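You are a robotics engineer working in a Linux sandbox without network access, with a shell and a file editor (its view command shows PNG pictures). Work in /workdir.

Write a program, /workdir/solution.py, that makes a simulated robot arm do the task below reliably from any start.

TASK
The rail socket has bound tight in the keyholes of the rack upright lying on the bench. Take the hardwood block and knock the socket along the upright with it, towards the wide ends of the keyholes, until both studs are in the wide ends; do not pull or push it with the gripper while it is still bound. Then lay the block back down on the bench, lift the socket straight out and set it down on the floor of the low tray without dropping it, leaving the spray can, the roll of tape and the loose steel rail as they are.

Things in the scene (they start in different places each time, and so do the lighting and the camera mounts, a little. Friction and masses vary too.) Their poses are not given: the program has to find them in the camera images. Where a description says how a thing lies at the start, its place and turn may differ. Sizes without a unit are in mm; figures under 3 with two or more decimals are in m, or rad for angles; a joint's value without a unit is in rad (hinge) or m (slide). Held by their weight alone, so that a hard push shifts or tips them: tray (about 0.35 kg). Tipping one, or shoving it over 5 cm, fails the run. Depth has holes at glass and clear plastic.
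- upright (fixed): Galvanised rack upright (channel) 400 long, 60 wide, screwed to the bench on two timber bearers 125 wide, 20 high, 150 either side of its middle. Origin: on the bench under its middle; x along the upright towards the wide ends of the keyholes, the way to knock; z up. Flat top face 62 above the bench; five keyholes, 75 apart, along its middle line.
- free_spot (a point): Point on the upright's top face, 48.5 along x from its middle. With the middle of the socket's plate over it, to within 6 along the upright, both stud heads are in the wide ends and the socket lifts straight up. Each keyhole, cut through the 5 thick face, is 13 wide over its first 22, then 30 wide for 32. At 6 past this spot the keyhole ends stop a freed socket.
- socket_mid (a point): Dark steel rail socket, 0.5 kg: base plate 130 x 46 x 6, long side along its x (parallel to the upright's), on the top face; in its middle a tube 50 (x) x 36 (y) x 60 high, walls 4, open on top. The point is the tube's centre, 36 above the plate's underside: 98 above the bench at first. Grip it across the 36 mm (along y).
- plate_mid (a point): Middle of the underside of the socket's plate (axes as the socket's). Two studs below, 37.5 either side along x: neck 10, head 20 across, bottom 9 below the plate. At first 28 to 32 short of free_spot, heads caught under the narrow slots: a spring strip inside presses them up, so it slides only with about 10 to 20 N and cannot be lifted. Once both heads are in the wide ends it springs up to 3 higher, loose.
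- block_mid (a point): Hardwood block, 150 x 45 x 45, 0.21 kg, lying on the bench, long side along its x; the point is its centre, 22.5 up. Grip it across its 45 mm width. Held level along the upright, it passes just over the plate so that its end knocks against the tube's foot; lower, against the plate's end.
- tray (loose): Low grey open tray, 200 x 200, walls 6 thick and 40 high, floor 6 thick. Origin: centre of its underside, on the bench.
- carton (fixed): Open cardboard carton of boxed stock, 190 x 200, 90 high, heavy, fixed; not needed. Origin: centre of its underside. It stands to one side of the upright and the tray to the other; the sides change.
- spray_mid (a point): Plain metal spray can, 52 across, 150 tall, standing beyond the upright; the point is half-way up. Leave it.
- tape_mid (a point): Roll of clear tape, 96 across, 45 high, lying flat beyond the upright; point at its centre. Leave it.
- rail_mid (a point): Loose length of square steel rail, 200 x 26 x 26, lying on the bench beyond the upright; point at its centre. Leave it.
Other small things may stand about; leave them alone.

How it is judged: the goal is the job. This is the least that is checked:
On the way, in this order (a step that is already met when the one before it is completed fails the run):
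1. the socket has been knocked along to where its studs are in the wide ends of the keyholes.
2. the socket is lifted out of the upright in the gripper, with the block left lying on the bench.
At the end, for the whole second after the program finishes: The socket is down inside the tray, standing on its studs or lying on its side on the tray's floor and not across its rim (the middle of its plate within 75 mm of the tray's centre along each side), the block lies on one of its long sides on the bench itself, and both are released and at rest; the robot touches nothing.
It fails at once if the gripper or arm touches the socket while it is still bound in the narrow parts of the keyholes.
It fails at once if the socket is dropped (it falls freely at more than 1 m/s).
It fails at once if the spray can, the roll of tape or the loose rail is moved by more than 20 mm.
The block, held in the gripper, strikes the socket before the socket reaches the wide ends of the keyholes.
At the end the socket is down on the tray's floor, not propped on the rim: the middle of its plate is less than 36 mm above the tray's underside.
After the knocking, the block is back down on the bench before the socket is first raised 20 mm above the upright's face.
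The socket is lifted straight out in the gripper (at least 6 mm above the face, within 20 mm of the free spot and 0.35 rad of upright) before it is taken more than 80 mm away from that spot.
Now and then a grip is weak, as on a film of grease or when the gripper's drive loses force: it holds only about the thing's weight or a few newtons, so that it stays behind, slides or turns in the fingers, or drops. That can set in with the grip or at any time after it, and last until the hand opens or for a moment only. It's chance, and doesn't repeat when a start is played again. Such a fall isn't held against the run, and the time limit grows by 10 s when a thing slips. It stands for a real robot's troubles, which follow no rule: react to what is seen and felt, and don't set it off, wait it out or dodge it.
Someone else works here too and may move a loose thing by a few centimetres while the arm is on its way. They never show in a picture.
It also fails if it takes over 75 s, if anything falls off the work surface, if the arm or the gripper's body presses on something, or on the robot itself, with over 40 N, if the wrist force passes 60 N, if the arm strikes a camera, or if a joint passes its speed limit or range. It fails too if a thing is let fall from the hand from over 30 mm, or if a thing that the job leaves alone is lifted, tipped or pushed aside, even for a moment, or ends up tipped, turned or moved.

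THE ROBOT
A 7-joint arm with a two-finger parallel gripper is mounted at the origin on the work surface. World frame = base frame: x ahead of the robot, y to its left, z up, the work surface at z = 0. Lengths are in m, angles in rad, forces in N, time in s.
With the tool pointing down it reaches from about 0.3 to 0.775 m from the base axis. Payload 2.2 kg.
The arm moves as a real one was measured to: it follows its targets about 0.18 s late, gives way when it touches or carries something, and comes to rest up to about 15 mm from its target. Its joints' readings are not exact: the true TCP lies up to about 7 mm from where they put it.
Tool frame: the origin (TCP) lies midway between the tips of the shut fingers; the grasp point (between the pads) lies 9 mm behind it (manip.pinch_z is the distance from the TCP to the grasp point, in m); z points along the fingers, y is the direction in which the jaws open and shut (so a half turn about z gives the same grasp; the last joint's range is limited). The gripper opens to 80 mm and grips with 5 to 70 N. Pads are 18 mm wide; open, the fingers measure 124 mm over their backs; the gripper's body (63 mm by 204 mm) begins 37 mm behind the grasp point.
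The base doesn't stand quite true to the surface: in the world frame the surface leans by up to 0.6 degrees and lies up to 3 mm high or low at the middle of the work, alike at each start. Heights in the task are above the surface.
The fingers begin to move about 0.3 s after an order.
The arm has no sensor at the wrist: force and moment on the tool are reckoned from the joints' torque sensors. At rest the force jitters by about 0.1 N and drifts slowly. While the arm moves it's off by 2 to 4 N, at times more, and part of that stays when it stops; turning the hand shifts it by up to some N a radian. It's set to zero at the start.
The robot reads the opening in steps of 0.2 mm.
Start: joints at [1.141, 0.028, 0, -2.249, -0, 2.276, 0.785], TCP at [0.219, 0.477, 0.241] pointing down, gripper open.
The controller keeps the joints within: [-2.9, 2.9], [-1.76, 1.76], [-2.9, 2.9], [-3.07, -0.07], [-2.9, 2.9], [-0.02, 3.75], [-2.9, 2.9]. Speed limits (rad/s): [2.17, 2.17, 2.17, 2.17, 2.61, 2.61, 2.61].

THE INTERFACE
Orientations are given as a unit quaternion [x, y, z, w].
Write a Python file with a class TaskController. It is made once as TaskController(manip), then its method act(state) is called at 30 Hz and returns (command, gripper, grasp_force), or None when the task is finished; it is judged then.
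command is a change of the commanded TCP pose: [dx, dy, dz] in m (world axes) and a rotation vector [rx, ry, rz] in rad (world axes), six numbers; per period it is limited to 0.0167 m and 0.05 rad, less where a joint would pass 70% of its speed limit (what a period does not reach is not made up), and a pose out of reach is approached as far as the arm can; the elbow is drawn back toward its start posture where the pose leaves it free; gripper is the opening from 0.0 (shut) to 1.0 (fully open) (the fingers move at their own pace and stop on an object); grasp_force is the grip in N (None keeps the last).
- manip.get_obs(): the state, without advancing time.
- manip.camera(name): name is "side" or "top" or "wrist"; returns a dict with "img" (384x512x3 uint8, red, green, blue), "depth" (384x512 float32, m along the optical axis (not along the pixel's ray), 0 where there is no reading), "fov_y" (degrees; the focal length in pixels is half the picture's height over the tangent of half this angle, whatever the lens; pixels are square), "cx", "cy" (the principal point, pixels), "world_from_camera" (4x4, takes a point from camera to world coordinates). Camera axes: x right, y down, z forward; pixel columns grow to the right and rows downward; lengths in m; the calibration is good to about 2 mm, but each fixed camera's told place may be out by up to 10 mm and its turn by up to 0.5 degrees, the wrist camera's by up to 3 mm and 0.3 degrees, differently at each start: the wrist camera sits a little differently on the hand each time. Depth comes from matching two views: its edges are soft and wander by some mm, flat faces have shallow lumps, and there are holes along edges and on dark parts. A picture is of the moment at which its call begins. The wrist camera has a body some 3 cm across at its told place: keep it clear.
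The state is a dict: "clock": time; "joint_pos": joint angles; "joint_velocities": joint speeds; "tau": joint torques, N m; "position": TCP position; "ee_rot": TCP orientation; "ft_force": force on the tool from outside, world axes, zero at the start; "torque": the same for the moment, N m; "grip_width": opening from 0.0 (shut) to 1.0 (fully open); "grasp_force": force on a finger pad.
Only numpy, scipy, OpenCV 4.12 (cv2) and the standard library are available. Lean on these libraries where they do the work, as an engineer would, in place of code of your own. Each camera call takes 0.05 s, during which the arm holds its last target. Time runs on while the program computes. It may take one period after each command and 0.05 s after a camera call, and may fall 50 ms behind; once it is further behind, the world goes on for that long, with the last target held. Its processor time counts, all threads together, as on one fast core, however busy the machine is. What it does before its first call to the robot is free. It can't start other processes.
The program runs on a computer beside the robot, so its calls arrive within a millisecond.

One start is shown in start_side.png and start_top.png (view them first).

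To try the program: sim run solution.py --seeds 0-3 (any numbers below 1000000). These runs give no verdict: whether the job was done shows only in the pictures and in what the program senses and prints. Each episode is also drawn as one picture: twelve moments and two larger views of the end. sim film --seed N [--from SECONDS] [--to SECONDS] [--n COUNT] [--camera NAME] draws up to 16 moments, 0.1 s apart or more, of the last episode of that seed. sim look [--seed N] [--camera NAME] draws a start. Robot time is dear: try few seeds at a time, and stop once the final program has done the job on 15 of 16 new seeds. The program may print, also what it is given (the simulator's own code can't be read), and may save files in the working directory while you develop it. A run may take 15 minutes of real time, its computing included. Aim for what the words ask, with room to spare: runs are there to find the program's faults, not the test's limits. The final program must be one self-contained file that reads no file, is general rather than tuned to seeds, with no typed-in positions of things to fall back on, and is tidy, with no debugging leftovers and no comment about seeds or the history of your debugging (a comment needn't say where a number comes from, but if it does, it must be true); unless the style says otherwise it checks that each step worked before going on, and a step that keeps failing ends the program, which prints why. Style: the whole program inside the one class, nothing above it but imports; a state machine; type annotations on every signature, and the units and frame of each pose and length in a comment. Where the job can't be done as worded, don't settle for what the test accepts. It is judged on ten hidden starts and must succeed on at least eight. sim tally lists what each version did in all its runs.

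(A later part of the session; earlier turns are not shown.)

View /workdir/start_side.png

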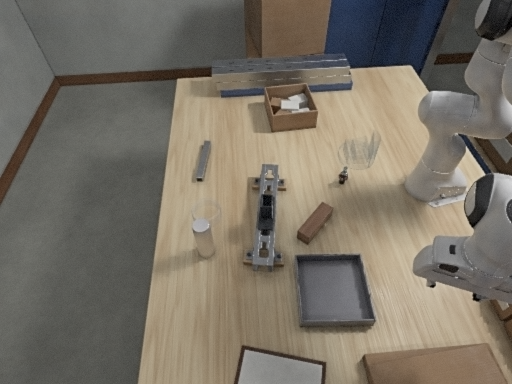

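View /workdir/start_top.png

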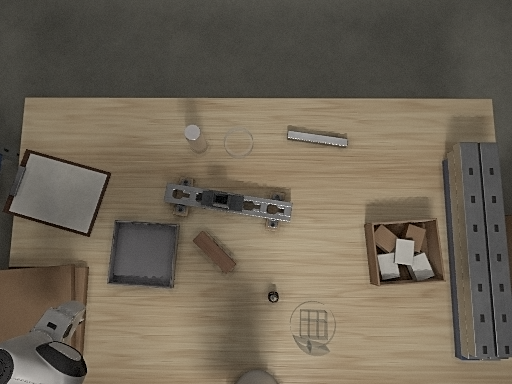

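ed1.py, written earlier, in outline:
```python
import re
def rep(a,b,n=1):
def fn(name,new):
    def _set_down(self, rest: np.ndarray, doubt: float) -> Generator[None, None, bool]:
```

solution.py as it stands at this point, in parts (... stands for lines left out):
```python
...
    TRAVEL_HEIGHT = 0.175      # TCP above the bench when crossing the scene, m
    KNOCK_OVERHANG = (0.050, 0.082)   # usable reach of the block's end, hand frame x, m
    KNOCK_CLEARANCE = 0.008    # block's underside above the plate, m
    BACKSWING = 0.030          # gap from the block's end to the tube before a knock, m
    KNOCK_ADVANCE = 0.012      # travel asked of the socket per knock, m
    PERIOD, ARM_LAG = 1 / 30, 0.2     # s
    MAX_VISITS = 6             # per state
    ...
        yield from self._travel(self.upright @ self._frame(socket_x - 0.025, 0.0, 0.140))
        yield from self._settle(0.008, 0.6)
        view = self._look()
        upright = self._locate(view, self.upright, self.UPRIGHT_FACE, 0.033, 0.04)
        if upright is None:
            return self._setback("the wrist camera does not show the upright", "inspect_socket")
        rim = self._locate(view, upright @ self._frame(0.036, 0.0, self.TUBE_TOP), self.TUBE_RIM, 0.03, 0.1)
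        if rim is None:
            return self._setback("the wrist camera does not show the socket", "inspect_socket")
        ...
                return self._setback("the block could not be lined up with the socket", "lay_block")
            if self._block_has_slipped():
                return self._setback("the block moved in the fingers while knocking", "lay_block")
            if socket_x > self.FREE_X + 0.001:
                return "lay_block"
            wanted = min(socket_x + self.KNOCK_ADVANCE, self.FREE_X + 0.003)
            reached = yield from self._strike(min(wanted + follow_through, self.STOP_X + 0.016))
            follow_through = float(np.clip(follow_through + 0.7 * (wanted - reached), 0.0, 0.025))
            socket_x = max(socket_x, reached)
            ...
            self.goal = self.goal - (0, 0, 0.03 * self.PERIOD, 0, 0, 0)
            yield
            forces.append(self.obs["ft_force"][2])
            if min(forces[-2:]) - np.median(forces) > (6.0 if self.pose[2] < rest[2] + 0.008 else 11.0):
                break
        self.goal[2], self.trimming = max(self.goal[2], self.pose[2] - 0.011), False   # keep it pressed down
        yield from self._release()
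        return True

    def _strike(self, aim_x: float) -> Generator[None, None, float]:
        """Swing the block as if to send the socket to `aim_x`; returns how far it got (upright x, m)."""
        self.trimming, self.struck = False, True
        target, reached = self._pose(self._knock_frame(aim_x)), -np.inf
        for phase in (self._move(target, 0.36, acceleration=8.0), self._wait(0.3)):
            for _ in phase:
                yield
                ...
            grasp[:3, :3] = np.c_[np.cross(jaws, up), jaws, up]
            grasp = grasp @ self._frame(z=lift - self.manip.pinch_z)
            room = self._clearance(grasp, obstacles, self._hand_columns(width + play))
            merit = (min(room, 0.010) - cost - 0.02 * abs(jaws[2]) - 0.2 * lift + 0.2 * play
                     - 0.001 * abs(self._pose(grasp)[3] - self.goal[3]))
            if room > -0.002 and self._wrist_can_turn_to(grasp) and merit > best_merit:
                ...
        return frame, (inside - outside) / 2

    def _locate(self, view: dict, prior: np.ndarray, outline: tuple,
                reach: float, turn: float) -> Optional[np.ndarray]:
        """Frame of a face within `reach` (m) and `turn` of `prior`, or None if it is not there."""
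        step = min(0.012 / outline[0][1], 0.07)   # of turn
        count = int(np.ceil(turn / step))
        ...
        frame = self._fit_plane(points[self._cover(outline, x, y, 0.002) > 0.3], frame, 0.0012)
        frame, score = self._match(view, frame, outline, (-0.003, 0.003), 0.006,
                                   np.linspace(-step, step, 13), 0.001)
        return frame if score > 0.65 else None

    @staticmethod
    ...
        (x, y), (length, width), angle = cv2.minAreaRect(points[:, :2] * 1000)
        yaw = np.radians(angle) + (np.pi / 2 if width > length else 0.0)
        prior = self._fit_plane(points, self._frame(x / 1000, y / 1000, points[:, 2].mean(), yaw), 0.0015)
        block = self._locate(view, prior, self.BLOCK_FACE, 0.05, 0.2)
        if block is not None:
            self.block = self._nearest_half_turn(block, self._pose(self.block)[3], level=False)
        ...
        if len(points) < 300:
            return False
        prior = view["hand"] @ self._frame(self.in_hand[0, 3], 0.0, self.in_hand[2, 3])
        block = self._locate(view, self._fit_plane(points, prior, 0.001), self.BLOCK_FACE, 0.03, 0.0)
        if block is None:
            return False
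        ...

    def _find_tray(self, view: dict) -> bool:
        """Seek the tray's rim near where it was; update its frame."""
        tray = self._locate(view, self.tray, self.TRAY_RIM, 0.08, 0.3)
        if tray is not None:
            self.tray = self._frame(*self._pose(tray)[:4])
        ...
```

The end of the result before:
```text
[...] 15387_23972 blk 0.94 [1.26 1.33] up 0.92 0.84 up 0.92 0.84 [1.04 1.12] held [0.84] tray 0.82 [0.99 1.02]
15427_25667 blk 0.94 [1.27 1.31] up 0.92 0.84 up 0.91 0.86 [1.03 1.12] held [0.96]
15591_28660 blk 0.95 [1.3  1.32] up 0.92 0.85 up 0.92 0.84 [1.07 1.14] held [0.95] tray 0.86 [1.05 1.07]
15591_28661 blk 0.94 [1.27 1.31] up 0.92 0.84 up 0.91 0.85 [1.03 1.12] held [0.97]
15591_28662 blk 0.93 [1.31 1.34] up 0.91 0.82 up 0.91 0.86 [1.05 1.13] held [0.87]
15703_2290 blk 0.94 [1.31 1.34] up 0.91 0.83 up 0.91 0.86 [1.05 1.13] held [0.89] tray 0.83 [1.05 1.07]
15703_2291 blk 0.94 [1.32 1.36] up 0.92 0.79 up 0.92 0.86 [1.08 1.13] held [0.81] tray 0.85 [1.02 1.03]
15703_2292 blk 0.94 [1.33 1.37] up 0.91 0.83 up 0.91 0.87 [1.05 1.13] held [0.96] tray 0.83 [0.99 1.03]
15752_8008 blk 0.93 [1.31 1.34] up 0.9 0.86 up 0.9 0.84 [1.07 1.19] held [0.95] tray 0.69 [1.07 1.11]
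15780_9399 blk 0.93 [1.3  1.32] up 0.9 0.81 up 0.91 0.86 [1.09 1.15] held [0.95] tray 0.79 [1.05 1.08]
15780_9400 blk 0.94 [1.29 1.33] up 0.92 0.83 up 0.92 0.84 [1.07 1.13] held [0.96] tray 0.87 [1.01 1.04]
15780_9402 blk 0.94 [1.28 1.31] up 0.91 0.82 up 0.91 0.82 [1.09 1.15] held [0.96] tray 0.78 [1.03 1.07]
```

```bash
cd /workdir; cat > ed8.py <<'E'
import ed1,re
from ed1 import rep,fn
rep('''                reach: float, turn: float) -> Optional[np.ndarray]:
        """Frame of a face within `reach` (m) and `turn` of `prior`, or None if it is not there."""''','''                reach: float, turn: float, least_score: float) -> Optional[np.ndarray]:
        """Frame of a face within `reach` (m) and `turn` of `prior`, or None if it fits too badly."""''')
rep("score > 0.65 else","score > least_score else")
rep("self.UPRIGHT_FACE, 0.033, 0.04)","self.UPRIGHT_FACE, 0.033, 0.04, 0.75)")
rep("self.TUBE_RIM, 0.03, 0.1)","self.TUBE_RIM, 0.03, 0.1, 0.55)")
rep("self.BLOCK_FACE, 0.05, 0.2)","self.BLOCK_FACE, 0.05, 0.2, 0.7)")
rep("self.BLOCK_FACE, 0.03, 0.0)","self.BLOCK_FACE, 0.03, 0.0, 0.6)")
rep("self.TRAY_RIM, 0.08, 0.3)","self.TRAY_RIM, 0.08, 0.3, 0.45)")
rep("BACKSWING = 0.030 ","BACKSWING = 0.035 ")
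rep("KNOCK_ADVANCE = 0.012 ","KNOCK_ADVANCE = 0.016 ")
rep("self._move(target, 0.36, acceleration=8.0)","self._move(target, 0.42, acceleration=8.0)")
rep("if socket_x > self.FREE_X + 0.001:","if socket_x > self.FREE_X:")
rep("self.FREE_X + 0.003)\n","self.FREE_X + 0.0015)\n")
rep('''            if min(forces[-2:]) - np.median(forces) > (6.0 if self.pose[2] < rest[2] + 0.008 else 11.0):
                break
        self.goal[2], self.trimming = max(self.goal[2], self.pose[2] - 0.011), False   # keep it pressed down
''','''            if min(forces[-2:]) - np.median(forces) > (6.0 if self.pose[2] < rest[2] + 0.008 else 11.0):
                self.goal[2] = max(self.goal[2], self.pose[2] - 0.011)   # keeps it pressed down
                break
        else:
            self.goal[2] = self.pose[2]
        self.trimming = False
''')
rep('''            merit = (min(room, 0.010) - cost''','''            merit = (min(room, 0.010) - max(0.005 - room, 0.0) - cost''')
open('solution.py','w').write(ed1.s)
E
python3 ed8.py; cat solution.py | head -420
```

```bash
cd /workdir; sleep 1; tail -n +421 solution.py | head -330; awk 'length>120{print FILENAME": "FNR": "length}' solution.py
```

```text
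from collections import Counter, deque
from itertools import product
from typing import Any, Generator, Iterable, Optional

import cv2
import numpy as np
from scipy.optimize import least_squares
from scipy.spatial.transform import Rotation


class TaskController:
    """Knocks the bound socket free with the block, then sets it down in the tray.

    A state machine: each state is a generator that yields once per control
    period and returns the name of the next state.

    Lengths are in m, angles in rad, forces in N, times in s. A "frame" is a 4x4
    transform; a "pose" is [x, y, z, yaw, pitch, roll]. Both are in the world
    (robot base) frame unless a comment names another. The frames used are:
      hand     at the TCP; x towards the wrist camera, y along the jaws, z up the fingers
      upright  middle of its top face; x towards the wide ends, z up
      socket   middle of the plate's underside; x along the plate, z up the tube
      block    middle of its uppermost long face; x along it, z out of that face
      tray     middle of its rim's top; z up
    """

    # Sizes and places from the task, m.
    FACE_HEIGHT = 0.062                      # upright's top face above the bench
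    FREE_X = 0.0485                          # free spot, upright frame
    STOP_X = 0.0545                          # where the keyholes stop the socket, upright frame
    BLOCK_LENGTH, BLOCK_SIDE = 0.150, 0.045
    PLATE_SIZE = (0.130, 0.046, 0.006)       # along the socket's axes
    TUBE_SIZE = (0.050, 0.036, 0.060)        # along the socket's axes
    STUDS_SIZE = (0.095, 0.020, 0.009)       # box round both studs, along the socket's axes
    TUBE_TOP = 0.066                         # above the socket's origin
    TRAY_HEIGHT, TRAY_FLOOR = 0.040, 0.006   # above the bench
    FULL_OPENING = 0.080

    # Outlines of top faces, each in its thing's frame: rectangles on the x axis,
    # (middle x, length, width, 1 solid or -1 hole), m.
    BLOCK_FACE = ((0.0, 0.150, 0.045, 1),)
    TUBE_RIM = ((0.0, 0.050, 0.036, 1), (0.0, 0.042, 0.028, -1))
    TRAY_RIM = ((0.0, 0.200, 0.200, 1), (0.0, 0.188, 0.188, -1))
    UPRIGHT_FACE = (((0.0, 0.400, 0.060, 1),)
                    + tuple((0.075 * k - 0.016, 0.022, 0.013, -1) for k in range(-2, 3))
                    + tuple((0.075 * k + 0.011, 0.032, 0.030, -1) for k in range(-2, 3)))

    # The arm's give in its own plane, fitted to logged moves. Joints 2, 4 and 6: friction, N m,
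    # and stiffness, N m/rad; at the TCP: stiffness outward and upward, N/m, and in tilt, N m/rad.
    JOINT_FRICTION, JOINT_STIFFNESS = (1.75, 1.05, 0.85), (30.0, 25.0, 25.0)
    TCP_STIFFNESS = (820.0, 820.0, 145.0)

    OPENING = 0.072            # jaw gap for approaching and letting go, m
    GRIP_FORCE = 70.0          # N
    TRAVEL_HEIGHT = 0.175      # TCP above the bench when crossing the scene, m
    KNOCK_OVERHANG = (0.050, 0.082)   # usable reach of the block's end, hand frame x, m
    KNOCK_CLEARANCE = 0.008    # block's underside above the plate, m
    BACKSWING = 0.035          # gap from the block's end to the tube before a knock, m
    KNOCK_ADVANCE = 0.016      # travel asked of the socket per knock, m
    PERIOD, ARM_LAG = 1 / 30, 0.2     # s
    MAX_VISITS = 6             # per state

    # ------------------------------------------------------------ state machine

    def __init__(self, manip: Any) -> None:
        self.manip = manip
        self.rng = np.random.default_rng(0)
        self.states = {
            "scan": self._scan, "inspect_socket": self._inspect_socket,
            "pick_block": self._pick_block, "knock": self._knock, "lay_block": self._lay_block,
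            "pick_socket": self._pick_socket, "place_socket": self._place_socket,
            "find_socket": self._find_socket, "pick_fallen_socket": self._pick_fallen_socket,
        }
        self.state = "scan"
        self.steps = self._scan()
        self.visits = Counter([self.state])
        self.trouble = ""                    # why the latest step failed

        self.obs: dict = {}
        self.pose = np.zeros(6)              # measured hand pose
        self.goal = np.zeros(6)              # hand pose wanted now
        self.commanded = np.zeros(6)         # hand pose last sent to the arm
        self.trim = np.zeros(6)              # pose offset that makes up for sag
        self.lean = np.zeros(3)              # which way joints 2, 4 and 6 are to turn, -1 to 1
        self.history: deque = deque(maxlen=20)   # rows of [time, *goal]
        self.trimming = True                 # off while the hand is meant to touch something
        self.opening = self.OPENING          # jaw gap ordered, m

        self.upright, self.socket = np.eye(4), np.eye(4)   # frames
        self.block, self.tray = np.eye(4), np.eye(4)       # frames
        self.clutter = np.zeros((0, 3))      # world points on everything else, m
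        self.bench_z = 0.0                   # world, m
        self.block_home = np.zeros(2)        # where the block first lay, world xy, m
        self.registered = False              # top camera's findings matched to the wrist camera's
        self.struck = False                  # whether the socket was struck since it was last seen
        self.camera_error_y = 0.0            # wrist camera's sideways error, hand frame, m
        self.held: Optional[str] = None      # "block" or "socket"
        self.held_width = 0.0                # m
        self.in_hand = np.eye(4)             # frame of the held thing in the hand frame

    def act(self, state: dict) -> Optional[tuple[np.ndarray, float, float]]:
        """Advance the state machine by one period and steer the arm to its goal."""
        self._sense(state)
        if not self.history:
            self.goal, self.commanded = self.pose.copy(), self.pose.copy()
        if self.held and self._jaw_gap() < 0.75 * self.held_width:
            self._enter(self._lose_hold())
        while self.state in self.states:
            try:
                next(self.steps)
                return self._servo(), self.opening / self.FULL_OPENING, self.GRIP_FORCE
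            except StopIteration as finished:
                self._enter(finished.value)
        print("Done: the socket is in the tray." if self.state == "done"
              else f"Giving up: {self.trouble}.")
        return None

    def _enter(self, name: str) -> None:
        """Switch to a state, or to "failed" if it has been tried too often."""
        self.visits[name] += 1
        if self.visits[name] > self.MAX_VISITS:
            self.trouble = f"{name} was tried {self.MAX_VISITS} times; last trouble: {self.trouble}"
            name = "failed"
        self.state, self.trimming = name, True
        if name in self.states:
            self.steps = self.states[name]()

    def _setback(self, trouble: str, name: str) -> str:
        """Report what went wrong and pass on the state that deals with it."""
        self.trouble = trouble
        print(f"{self.obs['clock']:.1f} s: {trouble}; next: {name}")
        return name

    def _lose_hold(self) -> str:
        """Note where the held thing left the fingers and choose the state that seeks it."""
        thing, self.held = self.held, None
        lost_at = self._frame(*self.pose) @ self.in_hand
        self.goal, self.opening = self.pose.copy(), self.OPENING
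        if thing == "block":
            self.block = self._frame(*lost_at[:2, 3], self.bench_z + self.BLOCK_SIDE, self.pose[3])
            return self._setback("the block slipped out of the fingers", "pick_block")
        self.socket = lost_at
        return self._setback("the socket slipped out of the fingers", "find_socket")

    # ------------------------------------------------------------------- states

    def _scan(self) -> Generator[None, None, str]:
        """Find the upright, block, tray and all obstacles roughly, in the top camera."""
        yield
        view = self._look_from_top()
        found = []
        for name, outline, height, band, symmetry in (
                ("upright", self.UPRIGHT_FACE, self.FACE_HEIGHT, (-0.010, 0.012), np.pi),
                ("block", self.BLOCK_FACE, self.BLOCK_SIDE, (-0.010, 0.008), np.pi),
                ("tray", self.TRAY_RIM, self.TRAY_HEIGHT, (-0.026, 0.008), np.pi / 2)):
            middle = self._frame(0.5, 0.0, height)   # of the arm's working area
            frame, _ = self._match(view, middle, outline, band, 0.6,
                                   np.arange(0, symmetry, 0.09), 0.007)
            frame, score = self._match(view, frame, outline, band, 0.012,
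                                       np.linspace(-0.08, 0.08, 17), 0.002)
            if score < 0.5:
                return self._setback(f"the top camera does not show the {name}", "scan")
            found.append(frame)
        self.upright, self.block, self.tray = found

        points = view["points"][view["points"][..., 2] > 0.012]
        x, y, z = self._local(self.upright, points).T
        tube = (abs(x) < 0.1) & (abs(y) < 0.03) & (z > 0.035) & (z < 0.08)
        if not tube.any():
            return self._setback("the top camera does not show the socket", "scan")
        socket_x = x[tube].mean()   # the socket sits off the middle towards the wide ends
        self.socket = self.upright @ self._frame(socket_x)
        if socket_x < 0:
            self.upright = self.upright @ self._frame(yaw=np.pi)
        on_upright = (abs(x) < 0.212) & (abs(y) < 0.042)
        on_block = np.all(abs(self._local(self.block, points)[:, :2]) < (0.090, 0.037), axis=1)
        on_tray = np.all(abs(self._local(self.tray, points)[:, :2]) < 0.112, axis=1) & (points[:, 2] < 0.05)
        in_reach = (points[:, 2] < 0.2) & (np.hypot(points[:, 0], points[:, 1]) < 0.95)
        points = np.vstack([points[in_reach & ~(on_upright | on_block | on_tray)], self._clear_things(view)])
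        points = points[np.argsort(-points[:, 2])]   # keep the highest in each 6 mm square
        self.clutter = points[np.unique(np.round(points[:, :2] / 0.006) @ (1000, 1), return_index=True)[1]]
        return "inspect_socket"

    def _inspect_socket(self) -> Generator[None, None, str]:
        """Measure the socket against the keyholes, in one wrist picture."""
        socket_x = self._socket_x()
        yield from self._travel(self.upright @ self._frame(socket_x - 0.025, 0.0, 0.140))
        yield from self._settle(0.008, 0.6)
        view = self._look()
        upright = self._locate(view, self.upright, self.UPRIGHT_FACE, 0.033, 0.04, 0.75)
        if upright is None:
            return self._setback("the wrist camera does not show the upright", "inspect_socket")
        rim = self._locate(view, upright @ self._frame(0.036, 0.0, self.TUBE_TOP), self.TUBE_RIM, 0.03, 0.1, 0.55)
        if rim is None:
            return self._setback("the wrist camera does not show the socket", "inspect_socket")
        if not self.registered:
            shift = upright[:3, 3] - self.upright[:3, 3]
            self.clutter += shift
            self.block[:3, 3] += shift
            self.tray[:3, 3] += shift
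            self.bench_z, self.block_home, self.registered = shift[2], self.block[:2, 3].copy(), True
        x, y, z, yaw, _, _ = self._pose(np.linalg.inv(upright) @ rim)
        self.upright, self.socket = upright, upright @ self._frame(x, y, z - self.TUBE_TOP, yaw)
        self.struck = False
        if x > self.FREE_X - 0.0035 or self.visits["pick_socket"]:   # once free, it stays free
            return "pick_socket"
        self.trouble = f"the socket is still bound, {1000 * (self.FREE_X - x):.0f} mm short"
        return "pick_block"

    def _pick_block(self) -> Generator[None, None, str]:
        """Grip the block across its width, clear of its neighbours, and lift it."""
        above = self._nearest_half_turn(self.block, self._pose(self.upright)[3])
        above[2, 3] = self.bench_z + self.TRAVEL_HEIGHT
        yield from self._travel(above)
        yield from self._settle(0.010, 0.5)
        if not self._find_block(0.2):
            yield from self._move(self.goal + (0, 0, 0.12, 0, 0, 0))
            yield from self._settle(0.010, 0.5)
            self._find_block(0.4)
            return self._setback("the block is not where it was", "pick_block")
        if self._socket_x() > self.FREE_X and self._block_lies_flat():   # it fell after its last knock
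            return "inspect_socket"
        grasp = self._plan_block_grasp()
        if grasp is None:
            return self._setback("there is no room for the hand round the block", "pick_block")

        planned = self.block
        if not (yield from self._approach(grasp, 0.045)):
            return self._setback("the hand did not get down to the block", "pick_block")
        if not self._find_block(0.1) or self._has_moved(planned, self.block, 0.010, 0.1):
            return self._setback("the block has moved", "pick_block")
        if not (yield from self._take("block", grasp, self.block, self.BLOCK_SIDE)):
            return self._setback("the fingers did not close on the block", "pick_block")

        expected = self.in_hand
        yield from self._move(self.goal + (0, 0, 0.035, 0, 0, 0), 0.12)
        yield from self._settle(0.008, 0.4)
        if self._grip_is_weak() or not self._find_held_block() or abs(self.in_hand - expected)[2, 3] > 0.007:
            yield from self._set_down(self._pose(grasp), 0.035)
            return self._setback("the grip on the block did not hold", "pick_block")
        pads_y = self._local(self.in_hand, np.array([0.0, 0.0, self.manip.pinch_z]))[1]   # truly zero
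        self.camera_error_y = float(np.clip(-pads_y, -0.004, 0.004))
        return "knock" if self._socket_x() < self.FREE_X and self._fit_to_knock() else "lay_block"

    def _knock(self) -> Generator[None, None, str]:
        """Strike the foot of the tube until the socket has reached the free spot."""
        socket_x = self._socket_x()   # upright frame, m
        yield from self._travel(self._frame(z=0.085) @ self._knock_frame(socket_x - self.BACKSWING))
        yield from self._settle(0.008, 0.6)
        if self._block_has_slipped():
            return self._setback("the block moved in the fingers on the way", "lay_block")
        if not (yield from self._move(self._pose(self._knock_frame(socket_x - self.BACKSWING)), 0.15, 15.0)):
            return self._setback("the block met something on its way down", "lay_block")

        follow_through = 0.004   # aim past the wanted stop, as the arm gives way, m
        for count in range(10):
            if not (yield from self._settle(0.004 if count else 0.003, 0.5)):
                return self._setback("the block could not be lined up with the socket", "lay_block")
            if self._block_has_slipped():
                return self._setback("the block moved in the fingers while knocking", "lay_block")
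            if socket_x > self.FREE_X:
                return "lay_block"
            wanted = min(socket_x + self.KNOCK_ADVANCE, self.FREE_X + 0.0015)
            reached = yield from self._strike(min(wanted + follow_through, self.STOP_X + 0.016))
            follow_through = float(np.clip(follow_through + 0.7 * (wanted - reached), 0.0, 0.025))
            socket_x = max(socket_x, reached)
            self.socket = self.upright @ self._frame(socket_x)
            yield from self._move(self._pose(self._knock_frame(socket_x - self.BACKSWING)), 0.2)
            yield from self._wait(self.ARM_LAG)
            self.trimming = True
        return self._setback("ten knocks did not free the socket", "lay_block")

    def _lay_block(self) -> Generator[None, None, str]:
        """Lay the block level on a clear part of the bench and see that it lies there."""
        spot = self._free_spot()
        if spot is None:
            return self._setback("there is no clear place for the block", "failed")
        above = spot @ self._frame(-self.in_hand[0, 3])
        above[2, 3] = self.bench_z + self.TRAVEL_HEIGHT
        yield from self._travel(above)
        seen = self._find_held_block()
        x, y, z, _, pitch, _ = self._pose(self.in_hand)
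        pitch -= np.clip(pitch, -0.06, 0.06)   # a slight tilt comes right on touching down
        rest = self._pose(spot @ np.linalg.inv(self._frame(x, y, z, pitch=pitch)))
        if not (yield from self._set_down(rest, 0.015 if seen else 0.100)):
            self.clutter = np.vstack([self.clutter, self._top_points(spot, self.BLOCK_LENGTH, self.BLOCK_SIDE)])
            return self._setback("the block met something above the bench", "lay_block")
        self.block = spot
        yield from self._move(self.goal + (0, 0, 0.13, 0, 0, 0))
        if not self._find_block(0.2) or not self._block_lies_flat():
            return self._setback("the block does not lie flat on the bench", "pick_block")
        return "inspect_socket" if self.struck else "pick_block"

    def _pick_socket(self) -> Generator[None, None, str]:
        """Grip the freed socket across its tube and lift it straight out."""
        depth = self.manip.pinch_z
        grasps = [self.socket @ self._frame(0.0, -self.camera_error_y, self.TUBE_TOP - depth - bite)
                  for bite in (0.022, 0.012)]
        roomy = [g for g in grasps if self._clearance(g, self.clutter, self._hand_columns(self.OPENING)) > 0.010]
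        grasp = roomy[0] if roomy else grasps[-1]
        if not ((yield from self._approach(grasp, 0.042))
                and (yield from self._take("socket", grasp, self.socket, self.TUBE_SIZE[1]))):
            return self._setback("the fingers did not close on the socket", "inspect_socket")

        noted = self._note_held_socket()
        off_middle = self._socket_x() - self.FREE_X
        seated = self._pose(self._frame(*(-0.6 * off_middle * self.upright[:3, 0])) @ grasp)
        came_out = yield from self._move(seated + (0, 0, 0.022, 0, 0, 0), 0.04, 25.0)
        if came_out:
            yield from self._settle(0.004, 0.5)
        if not came_out or self._socket_has_slipped(noted, 0.003) or self._grip_is_weak():
            yield from self._set_down(seated, 0.025)
            return self._setback("the grip on the socket did not hold" if came_out
                                 else "the socket caught in the keyholes", "inspect_socket")
        return "place_socket"

    def _place_socket(self) -> Generator[None, None, str]:
        """Carry the socket low to the tray, look where that is now, and set it on the floor."""
        height = max(self.goal[2], self._carrying_height())   # TCP, world z, m
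        yield from self._move(np.r_[self.goal[:2], height, self.goal[3:]])
        for _ in range(4):
            rest = self._socket_rest()
            yield from self._move(np.r_[rest[:2], height, rest[3], 0.0, 0.0], 0.3)
            yield from self._settle(0.008, 0.6)
            believed = self.tray
            if not self._find_tray(self._look()):
                height += 0.04
            elif not self._has_moved(believed, self.tray, 0.012, 0.1):
                break
        else:
            return self._setback("the tray cannot be found in one place", "place_socket")

        rest = self._socket_rest()
        yield from self._move(rest + (0, 0, 0.050, 0, 0, 0), 0.15)
        believed = self.tray
        if self._find_tray(self._look()) and self._has_moved(believed, self.tray, 0.012, 0.15):
            return self._setback("the tray has moved", "place_socket")
        if not (yield from self._set_down(rest, 0.030)):
            return self._setback("the socket met something above the tray's floor", "place_socket")
        self.socket = self._frame(*self.pose) @ self.in_hand
        return "find_socket"

    def _find_socket(self) -> Generator[None, None, str]:
        """With empty fingers, see where the socket has come to rest."""
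        height = self.bench_z + 0.21   # TCP, world z, m
        for _ in range(4):
            believed = self.socket[:2, 3]
            yield from self._travel(self._frame(*believed, height, self.goal[3]))
            yield from self._settle(0.010, 0.6)
            view = self._look()
            self._find_tray(view)
            if not self._fit_loose_socket(view):
                height += 0.06
            elif np.linalg.norm(self.socket[:2, 3] - believed) < 0.04:
                break
        else:
            return self._setback("the socket is not in sight", "find_socket")
        x, y, z = self._local(self.tray, self.socket[:3, 3])
        if max(abs(x), abs(y)) < 0.073 and z + self.TRAY_HEIGHT < 0.034:
            return "done"
        x, y, z = self._local(self.upright, self.socket[:3, 3])
        if abs(x - self.FREE_X) < 0.012 and abs(y) < 0.008 and abs(z) < 0.006 and self.socket[2, 2] > 0.98:
            return self._setback("the socket is back in the keyholes", "inspect_socket")
        return self._setback("the socket is not on the tray's floor", "pick_fallen_socket")

    def _pick_fallen_socket(self) -> Generator[None, None, str]:
        """Grip a socket that lies anyhow by its tube, and lift it."""
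        plan = self._plan_fallen_grasp()
        if plan is None:
            return self._setback("the fallen socket cannot be gripped as it lies", "find_socket")
        grasp, width, self.opening = plan
        if not ((yield from self._approach(grasp, 0.050))
                and (yield from self._take("socket", grasp, self.socket, width))):
            return self._setback("the fingers did not close on the fallen socket", "find_socket")
        noted = self._note_held_socket()
        yield from self._move(self.goal + (0, 0, 0.025, 0, 0, 0), 0.06, 25.0)
        yield from self._settle(0.005, 0.5)
        if self._socket_has_slipped(noted, 0.008) or self._grip_is_weak():
            yield from self._set_down(self._pose(grasp), 0.025)
            return self._setback("the grip on the fallen socket did not hold", "find_socket")
        return "place_socket"

    # ------------------------------------------------------------------- motion

    def _sense(self, obs: dict) -> None:
        """Take in a robot state."""
        self.obs = obs
        frame = np.eye(4)
        frame[:3, :3] = Rotation.from_quat(obs["ee_rot"]).as_matrix() * (1, -1, -1)
        frame[:3, 3] = obs["position"]
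        self.pose = self._pose(frame)

    def _servo(self) -> np.ndarray:
        """The command for this period: the goal, plus offsets against joint friction and tracking error."""
        now = self.obs["clock"]
        advance = self.goal - self.history[-1][1:] if self.history else np.zeros(6)
        self.history.append(np.r_[now, self.goal])
        times, *track = np.array(self.history).T
        due = np.array([np.interp(now - self.ARM_LAG, times, axis) for axis in track])
        error = (due - self.pose) * self.trimming
        error /= 1 + (np.linalg.norm(due[:3] - self.goal[:3]) / 0.025) ** 2   # less sure at speed
        limit = np.repeat((0.08, 0.2), 3)
        self.trim = np.clip(self.trim + np.repeat((2.2, 3.0), 3) * self.PERIOD * error, -limit, limit)

        plane, jacobian = self._arm_plane()
        to_joints = np.linalg.solve(jacobian, plane)
        self.lean = np.clip(self.lean + to_joints @ (advance + 0.1 * error) / 0.003, -1, 1)
        stiffness = np.diag(self.JOINT_STIFFNESS) + jacobian.T @ np.diag(self.TCP_STIFFNESS) @ jacobian
        friction = plane.T @ jacobian @ np.linalg.solve(stiffness, self.lean * self.JOINT_FRICTION)

        step = self.goal + self.trim + friction + 0.25 * error - self.commanded
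        step /= max(1.0, np.linalg.norm(step[:3]) / 0.016, np.linalg.norm(step[3:]) / 0.047,
                    abs(to_joints @ step).max() / 0.042)   # all within what the arm takes per period
        before = self._frame(*self.commanded)[:3, :3]
        self.commanded = self.commanded + step
        turn = Rotation.from_matrix(self._frame(*self.commanded)[:3, :3] @ before.T)
        return np.r_[step[:3], turn.as_rotvec()]

    def _arm_plane(self) -> tuple[np.ndarray, np.ndarray]:
        """Maps to the TCP's (outward m, upward m, tilt rad): from a change of pose, and of joints 2, 4, 6."""
```

```text
        bearing = np.arctan2(self.goal[1], self.goal[0])
        plane = np.array([[np.cos(bearing), np.sin(bearing), 0, 0, 0, 0], [0, 0, 1, 0, 0, 0],
                          [0, 0, 0, 0, np.cos(self.goal[3] - bearing), np.sin(self.goal[3] - bearing)]])
        q = self.obs["joint_pos"]
        # Shoulder, elbow and wrist as outward + 1j * upward from the base, m.
        joints = np.cumsum([0.333j, (0.0825 + 0.316j) * np.exp(-1j * q[1]),
                            (-0.0825 + 0.384j) * np.exp(1j * (q[3] - q[1]))])
        levers = np.hypot(*self.pose[:2]) + 1j * self.pose[2] - joints
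        return plane, np.array([levers.imag, -levers.real, np.ones(3)]) * (1, -1, -1)

    def _wait(self, duration: float) -> Generator[None, None, None]:
        """Hold the goal for a time."""
        for _ in range(round(duration / self.PERIOD)):
            yield

    def _move(self, target: np.ndarray, speed: float = 0.36, force_limit: float = np.inf,
              acceleration: float = 1.6) -> Generator[None, None, bool]:
        """Move the goal smoothly to a pose, within `speed` (m/s) and `acceleration` (m/s^2).

        Stops and fails if the force on the hand changes by more than `force_limit`.
        """
        start, force = self.goal.copy(), self.obs["ft_force"]
        change = target - start
        distance, angle = np.linalg.norm(change[:3]), np.linalg.norm(change[3:])
        duration = max(1.5 * distance / speed, np.sqrt(6 * distance / acceleration), 1.5 * angle / 1.25)
        for u in np.linspace(0, 1, max(round(duration / self.PERIOD), 2) + 1)[1:]:
            self.goal = start + change * u * u * (3 - 2 * u)
            yield
            if np.linalg.norm(self.obs["ft_force"] - force) > force_limit:
                self.goal = self.pose.copy()
                return False
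        return True

    def _settle(self, tolerance: float, patience: float) -> Generator[None, None, bool]:
        """Wait until the hand is steady within `tolerance` (m) of the goal.

        After `patience` it makes do with twice the tolerance, and fails a second later.
        """
        for waited in np.arange(0.0, patience + 1.0, self.PERIOD):
            last = self.pose
            yield
            error = self.goal - self.pose
            allowed = tolerance if waited < patience else 2 * tolerance
            if (max(np.linalg.norm(error[:3]), 0.12 * np.linalg.norm(error[3:])) < allowed
                    and np.linalg.norm(self.pose[:3] - last[:3]) < 0.15 * allowed):
                return True
        return False

    def _travel(self, frame: np.ndarray) -> Generator[None, None, None]:
        """Rise to a safe height if need be, then cross to a hand frame that is high up."""
        target = self._pose(frame)
        safe_z = self.bench_z + self.TRAVEL_HEIGHT
        if self.goal[2] < safe_z - 0.015:
            yield from self._move(np.r_[self.goal[:2], safe_z, self.goal[3:]])
        yield from self._move(target)

    def _approach(self, grasp: np.ndarray, stand_off: float) -> Generator[None, None, bool]:
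        """Line up high over a grasp frame, then come down to `stand_off` (m) from it."""
        near = self._pose(grasp @ self._frame(z=stand_off))
        yield from self._move(np.r_[near[:2], max(self.goal[2] - 0.03, near[2]), near[3:]], 0.2)
        speed = 0.2 if grasp[2, 2] > 0.998 else 0.1   # a tilted hand makes the wrist joints swing
        return (yield from self._move(near, speed, 20.0)) and (yield from self._settle(0.003, 0.8))

    def _take(self, thing: str, grasp: np.ndarray, frame: np.ndarray,
              width: float) -> Generator[None, None, bool]:
        """Go to a grasp frame and close on the thing at `frame`, which is `width` (m) across."""
        if not ((yield from self._move(self._pose(grasp), 0.08, 12.0)) and (yield from self._settle(0.002, 0.7))):
            return False
        open_gap = self._jaw_gap()
        self.trimming, self.opening = False, 0.0
        for _ in range(45):
            gap = self._jaw_gap()
            yield
            if gap < open_gap - 0.004 and abs(self._jaw_gap() - gap) < 0.0003:
                break
        yield from self._wait(0.1)
        if not -0.004 < self._jaw_gap() - width < 0.007:
            yield from self._release()
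            return False
        self.held, self.held_width, self.trimming = thing, width, True
        self.in_hand = np.linalg.inv(self._frame(*self.pose)) @ frame
        return True

    def _release(self) -> Generator[None, None, None]:
        """Open the fingers."""
        self.held, self.opening = None, self.OPENING
        for _ in range(40):
            yield
            if self._jaw_gap() > self.OPENING - 0.006:
                break
        self.trimming = True

    def _set_down(self, rest: np.ndarray, doubt: float) -> Generator[None, None, bool]:
        """Lower the held thing by feel and let go once it is down; fail if it is stopped too high.

        `rest` is the hand pose at which it should touch; it may do so up to `doubt` (m)
        higher. In a weak grip it touches without much force, so going well past `rest` also counts.
        """
        near = np.r_[rest[:2], min(self.goal[2], rest[2] + doubt), rest[3:]]
        if not (yield from self._move(near, 0.2, 18.0)):
            return False
        yield from self._settle(0.005, 0.5)
        forces = [self.obs["ft_force"][2]]
        while self.pose[2] > rest[2] - 0.008 and self.goal[2] > rest[2] - 0.030:
            self.goal = self.goal - (0, 0, 0.03 * self.PERIOD, 0, 0, 0)
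            yield
            forces.append(self.obs["ft_force"][2])
            if min(forces[-2:]) - np.median(forces) > (6.0 if self.pose[2] < rest[2] + 0.008 else 11.0):
                self.goal[2] = max(self.goal[2], self.pose[2] - 0.011)   # keeps it pressed down
                break
        else:
            self.goal[2] = self.pose[2]
        self.trimming = False
        yield from self._release()
        return True

    def _strike(self, aim_x: float) -> Generator[None, None, float]:
        """Swing the block as if to send the socket to `aim_x`; returns how far it got (upright x, m)."""
        self.trimming, self.struck = False, True
        target, reached = self._pose(self._knock_frame(aim_x)), -np.inf
        for phase in (self._move(target, 0.42, acceleration=8.0), self._wait(0.3)):
            for _ in phase:
                yield
                end = self._frame(*self.pose) @ self.in_hand @ self._frame(self.BLOCK_LENGTH / 2)
                reached = max(reached, self._local(self.upright, end[:3, 3])[0] + self.TUBE_SIZE[0] / 2)
        return reached

    def _grip_is_weak(self) -> bool:
        """Whether the pads press with much less than the force ordered."""
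        return self.obs["grasp_force"] < 0.55 * self.GRIP_FORCE

    def _jaw_gap(self) -> float:
        """Distance between the pads, m."""
        return self.obs["grip_width"] * self.FULL_OPENING

    # ----------------------------------------------------------------- planning

    def _knock_frame(self, socket_x: float) -> np.ndarray:
        """Hand frame at which the block's end just meets a socket at `socket_x` (upright frame, m)."""
        block = self._frame(socket_x - (self.TUBE_SIZE[0] + self.BLOCK_LENGTH) / 2, 0.0,
                            self.PLATE_SIZE[2] + self.KNOCK_CLEARANCE + self.BLOCK_SIDE)
        return self.upright @ block @ np.linalg.inv(self.in_hand)

    def _socket_x(self) -> float:
        """Where the socket is believed to be along the upright, upright frame, m."""
        return self._local(self.upright, self.socket[:3, 3])[0]

    def _fit_to_knock(self) -> bool:
        """Whether the block is held near its middle and level, as knocking needs."""
        overhang = self.in_hand[0, 3] + self.BLOCK_LENGTH / 2
        return self.KNOCK_OVERHANG[0] < overhang < self.KNOCK_OVERHANG[1] and abs(self._pose(self.in_hand)[4]) < 0.1

    def _plan_block_grasp(self) -> Optional[np.ndarray]:
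        """The hand frame that best trades room for the hand against a good grip for knocking.

        A grip far from the middle serves only to move the block to a roomier place.
        """
        obstacles = np.vstack([self._obstacles(self.block[:2, 3], 0.22, "block"), self._bench_points(self.block)])
        turn_needed = self._pose(self.block)[3] - self.goal[3]
        # Each choice is a (value, cost) pair, block frame; the cost is the room (m) it must gain.
        turns = [(turn, 0.002 * (1 - np.cos(turn + turn_needed))) for turn in (0.0, np.pi)]
        aheads = ((0.008, 0.0), (0.020, 0.001), (-0.030, 0.005), (0.035, 0.005),
                  (-0.048, 0.006), (0.048, 0.006), (-0.063, 0.007), (0.063, 0.007))
        sides = ((0.0, 0.0), (-0.006, 0.002), (0.006, 0.002))
        bites = ((0.019, 0.0), (0.013, 0.001), (0.007, 0.003))
        rolls = ((0.0, 0.0), (-0.12, 0.003), (0.12, 0.003), (-0.2, 0.006), (0.2, 0.006))
        choices = np.array(list(product(turns, aheads, sides, bites, rolls)))
        costs = choices[..., 1].sum(axis=1)
        ample, best, best_merit = 0.018, None, -np.inf
        for index in np.argsort(costs):
            if ample - costs[index] <= best_merit:
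                break
            turn, ahead, side, bite, roll = choices[index, :, 0]
            grasp = (self.block @ self._frame(yaw=turn) @ self._frame(ahead, side, -bite, roll=roll)
                     @ self._frame(z=-self.manip.pinch_z))
            room = min(self._clearance(grasp, obstacles, self._hand_columns(self.OPENING)), ample)
            merit = room - max(0.010 - room, 0.0) - costs[index]
            if room > 0.002 and merit > best_merit and self._wrist_can_turn_to(grasp):
                best, best_merit = grasp, merit
        return best

    def _free_spot(self) -> Optional[np.ndarray]:
        """A block frame on the bench, near where the block first lay, with room all round."""
        # The whole tray is kept clear, with a margin in case it has been moved.
        obstacles = np.vstack([self._obstacles(self.block_home, 0.36, "block"),
                               self._top_points(self.tray, 0.25, 0.25)[::3]])
        # The block, and the hand both as it holds it now and for a new grip at its middle.
        columns = self._hand_columns(self.OPENING)
        columns += (*((x - self.in_hand[0, 3], *others) for x, *others in columns), (0.0, 0.0, 0.080, 0.025, -0.03))
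        upright_yaw = self._pose(self.upright)[3]
        offsets = np.arange(-0.15, 0.151, 0.03)
        base_side = self._local(self.upright, np.zeros(3))[1]
        ample, best, best_merit = 0.040, None, -np.inf
        for dx, dy, turn in product(offsets, offsets, (0.0, -np.pi / 2)):
            spot = self._frame(*(self.block_home + (dx, dy)), self.bench_z + self.BLOCK_SIDE, upright_yaw + turn)
            hand = spot @ self._frame(z=-0.028)
            reach = np.hypot(*spot[:2, 3])
            cost = 0.05 * np.hypot(dx, dy) + 0.008 * abs(turn) + 0.3 * max(0.42 - reach, 0.0)
            if (ample - cost <= best_merit or not 0.35 < reach < 0.70
                    or self._local(self.upright, spot[:3, 3])[1] * base_side < 0):
                continue
            room = self._clearance(hand, obstacles, columns)
            merit = min(room, ample) - cost
            if room > 0.008 and merit > best_merit and self._wrist_can_turn_to(hand):
                best, best_merit = spot, merit
        return best

    def _plan_fallen_grasp(self) -> Optional[tuple[np.ndarray, float, float]]:
        """A hand frame on a loose socket, the socket's width there and the jaw gap to come with (m)."""
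        # Grips as (axis of the jaws, grasp point's x and z, width, cost as room), socket frame, m.
        if self.socket[2, 2] < -0.5:   # upside down, with the plate over the tube
            grips = [(1, 0.0, 0.003, self.PLATE_SIZE[1], 0.0)]
        else:
            grips = [(0, 0.0, 0.044, self.TUBE_SIZE[0], 0.0), (1, 0.0, 0.044, self.TUBE_SIZE[1], 0.0)]
        if abs(self.socket[2, 2]) < 0.4:   # on its side: also by the tube's foot or an end of the plate
            grips += [(0, 0.0, 0.026, self.TUBE_SIZE[0], 0.0)]
            grips += [(2, x, 0.003, self.PLATE_SIZE[2], 0.008) for x in (-0.057, 0.057)]
        obstacles = np.vstack([self._obstacles(self.socket[:2, 3], 0.25, "socket"), self._bench_points(self.socket)])
        best, best_merit = None, -np.inf
        for (axis, x, z, width, cost), sign, lift, play in product(grips, (1, -1), (0.0, 0.008, 0.014), (0.024, 0.014)):
            jaws = sign * self.socket[:3, axis]
            if abs(jaws[2]) > 0.65 or (lift > 0.008 and abs(self.socket[2, 2]) > 0.4):
                continue
            up = (0, 0, 1) - jaws[2] * jaws
            up /= np.linalg.norm(up)
            grasp = self.socket @ self._frame(x, 0.0, z)
            grasp[:3, :3] = np.c_[np.cross(jaws, up), jaws, up]
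            grasp = grasp @ self._frame(z=lift - self.manip.pinch_z)
            room = self._clearance(grasp, obstacles, self._hand_columns(width + play))
            merit = (min(room, 0.010) - max(0.005 - room, 0.0) - cost - 0.02 * abs(jaws[2]) - 0.2 * lift + 0.2 * play
                     - 0.001 * abs(self._pose(grasp)[3] - self.goal[3]))
            if room > -0.002 and self._wrist_can_turn_to(grasp) and merit > best_merit:
                best, best_merit = (grasp, width, width + play), merit
        return best

    def _socket_rest(self) -> np.ndarray:
        """Hand pose at which the held socket touches the middle of the tray's floor.

        The hand tilts to bring it onto its studs or its side, or far enough for it to settle so.
        """
        yaw = self._pose(self.tray)[3]
        yaw += np.pi / 2 * round((self.goal[3] - yaw) / (np.pi / 2))
        _, across, along_tube = self.in_hand[:3, :3].T   # hand frame
        up = along_tube if along_tube[2] > abs(across[2]) else across * np.copysign(1, across[2])
        tilt = Rotation.align_vectors([[0, 0, 1]], [up])[0].as_rotvec()
        tilt /= max(1.0, np.linalg.norm(tilt) / 0.5)
        hand = self._frame(yaw=yaw)
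        hand[:3, :3] = hand[:3, :3] @ Rotation.from_rotvec(tilt).as_matrix()
        socket = hand @ self.in_hand
        middle = self.tray[:2, 3]
        reach = np.linalg.norm(middle)
        middle = middle * (1 - np.clip(reach - 0.72, 0.0, 0.018) / reach)   # spare the arm a full stretch
        hand[:2, 3] = middle - socket[:2, 3]
        hand[2, 3] = self.tray[2, 3] - self.TRAY_HEIGHT + self.TRAY_FLOOR - self._lowest_z(socket)
        return self._pose(hand)

    def _lowest_z(self, socket: np.ndarray) -> float:
        """World z (m) of the lowest corner of a socket at a frame."""
        return min(socket[2, 3] + socket[2, 2] * z - abs(socket[2, :2]) @ size[:2] / 2
                   for size, z in ((self.STUDS_SIZE, -self.STUDS_SIZE[2]), (self.PLATE_SIZE, 0.0),
                                   (self.PLATE_SIZE, self.PLATE_SIZE[2]), (self.TUBE_SIZE, self.TUBE_TOP)))

    def _carrying_height(self) -> float:
        """TCP height (world z, m) at which the held socket clears everything on its way to the tray."""
        way = np.linspace(self.goal[:2], self.tray[:2, 3], 12)
        highest = max(self._obstacles(place, 0.085, "socket")[:, 2].max(initial=self.tray[2, 3]) for place in way)
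        hang = self._lowest_z(self._frame(0.0, 0.0, 0.0, *self.goal[3:]) @ self.in_hand)
        return highest + 0.024 - min(hang, self._lowest_z(self.in_hand))

    def _obstacles(self, around: np.ndarray, radius: float, wanted: str) -> np.ndarray:
        """World points (m) within `radius` of a world xy, on all but the wanted "block" or "socket"."""
        parts = [self.clutter, self._top_points(self.upright, *self.UPRIGHT_FACE[0][1:3])]
        parts += [self._top_points(self.tray @ self._frame(yaw=k * np.pi / 2) @ self._frame(y=0.097), 0.2, 0.006)
                  for k in range(4)]
        if wanted == "block":   # the socket, with a little to spare as it must not be touched
            parts += [self._top_points(self.socket @ self._frame(z=0.008), *self.PLATE_SIZE[:2]),
                      self._top_points(self.socket @ self._frame(z=self.TUBE_TOP), 0.056, 0.042)]
        else:
            parts += [self._top_points(self.block, self.BLOCK_LENGTH, self.BLOCK_SIDE)]
        points = np.vstack(parts)
        return points[np.linalg.norm(points[:, :2] - around, axis=1) < radius]

    def _bench_points(self, over: np.ndarray) -> np.ndarray:
        """World points on the bench under a frame, which a tilted hand might reach."""
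        return self._top_points(self._frame(*over[:2, 3], self.bench_z - 0.003), 0.26, 0.26)[::7]

    @staticmethod
    def _top_points(frame: np.ndarray, length: float, width: float) -> np.ndarray:
        """World points, at most 6 mm apart, on a rectangle centred in a frame's xy plane."""
        x, y = np.meshgrid(*(np.linspace(-size / 2, size / 2, int(size / 0.006) + 2) for size in (length, width)))
        return np.c_[x.ravel(), y.ravel()] @ frame[:3, :2].T + frame[:3, 3]

    @staticmethod
    def _hand_columns(opening: float) -> tuple:
        """Fingertips, fingers, body and camera as upward columns, at a jaw gap (m).

        Each is (middle x, middle y, half x, half y, lowest z), hand frame, m.
        """
        return ((0.0, 0.0, 0.010, opening / 2 + 0.016, 0.0), (0.0, 0.0, 0.012, opening / 2 + 0.022, 0.020),
                (0.0, 0.0, 0.032, 0.103, 0.045), (0.065, -0.025, 0.020, 0.020, 0.070))

    def _clearance(self, hand: np.ndarray, points: np.ndarray, columns: tuple) -> float:
        """Least distance (m, negative inside) from world points to columns in a hand frame."""
        x, y, z = self._local(hand, points).T
        least = np.inf
        for mid_x, mid_y, half_x, half_y, low in columns:
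            gaps = np.array([abs(x - mid_x) - half_x, abs(y - mid_y) - half_y, low - z]).T
            least = min(least, self._box_distance(gaps).min(initial=np.inf))
        return least

    def _wrist_can_turn_to(self, hand: np.ndarray) -> bool:
        """Whether a hand frame keeps the last joint clear of its limits."""
        return abs(np.pi / 4 + np.arctan2(hand[1, 3], hand[0, 3]) - self._pose(hand)[3]) < 2.6

    # --------------------------------------------------------------- perception

    def _look(self, name: str = "wrist") -> dict:
        """A picture: world points (m, NaN without depth), colours, projection and hand frame."""
        self._sense(self.manip.get_obs())
        shot = self.manip.camera(name)
        depth = np.where(shot["depth"] > 0, shot["depth"], np.nan).astype(np.float32)
        focal = depth.shape[0] / 2 / np.tan(np.radians(shot["fov_y"]) / 2)
        lens = np.array([[focal, 0, shot["cx"]], [0, focal, shot["cy"]], [0, 0, 1]])
        camera = np.asarray(shot["world_from_camera"])
        rows, columns = np.indices(depth.shape, np.float32)
        to_world = np.c_[camera[:3, :3] @ np.linalg.inv(lens), camera[:3, 3]]
        return {"points": cv2.transform(cv2.merge([columns * depth, rows * depth, depth]), to_world),
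                "depth": depth, "colour": shot["img"], "hand": self._frame(*self.pose),
                "projection": lens @ np.linalg.inv(camera)[:3]}
```

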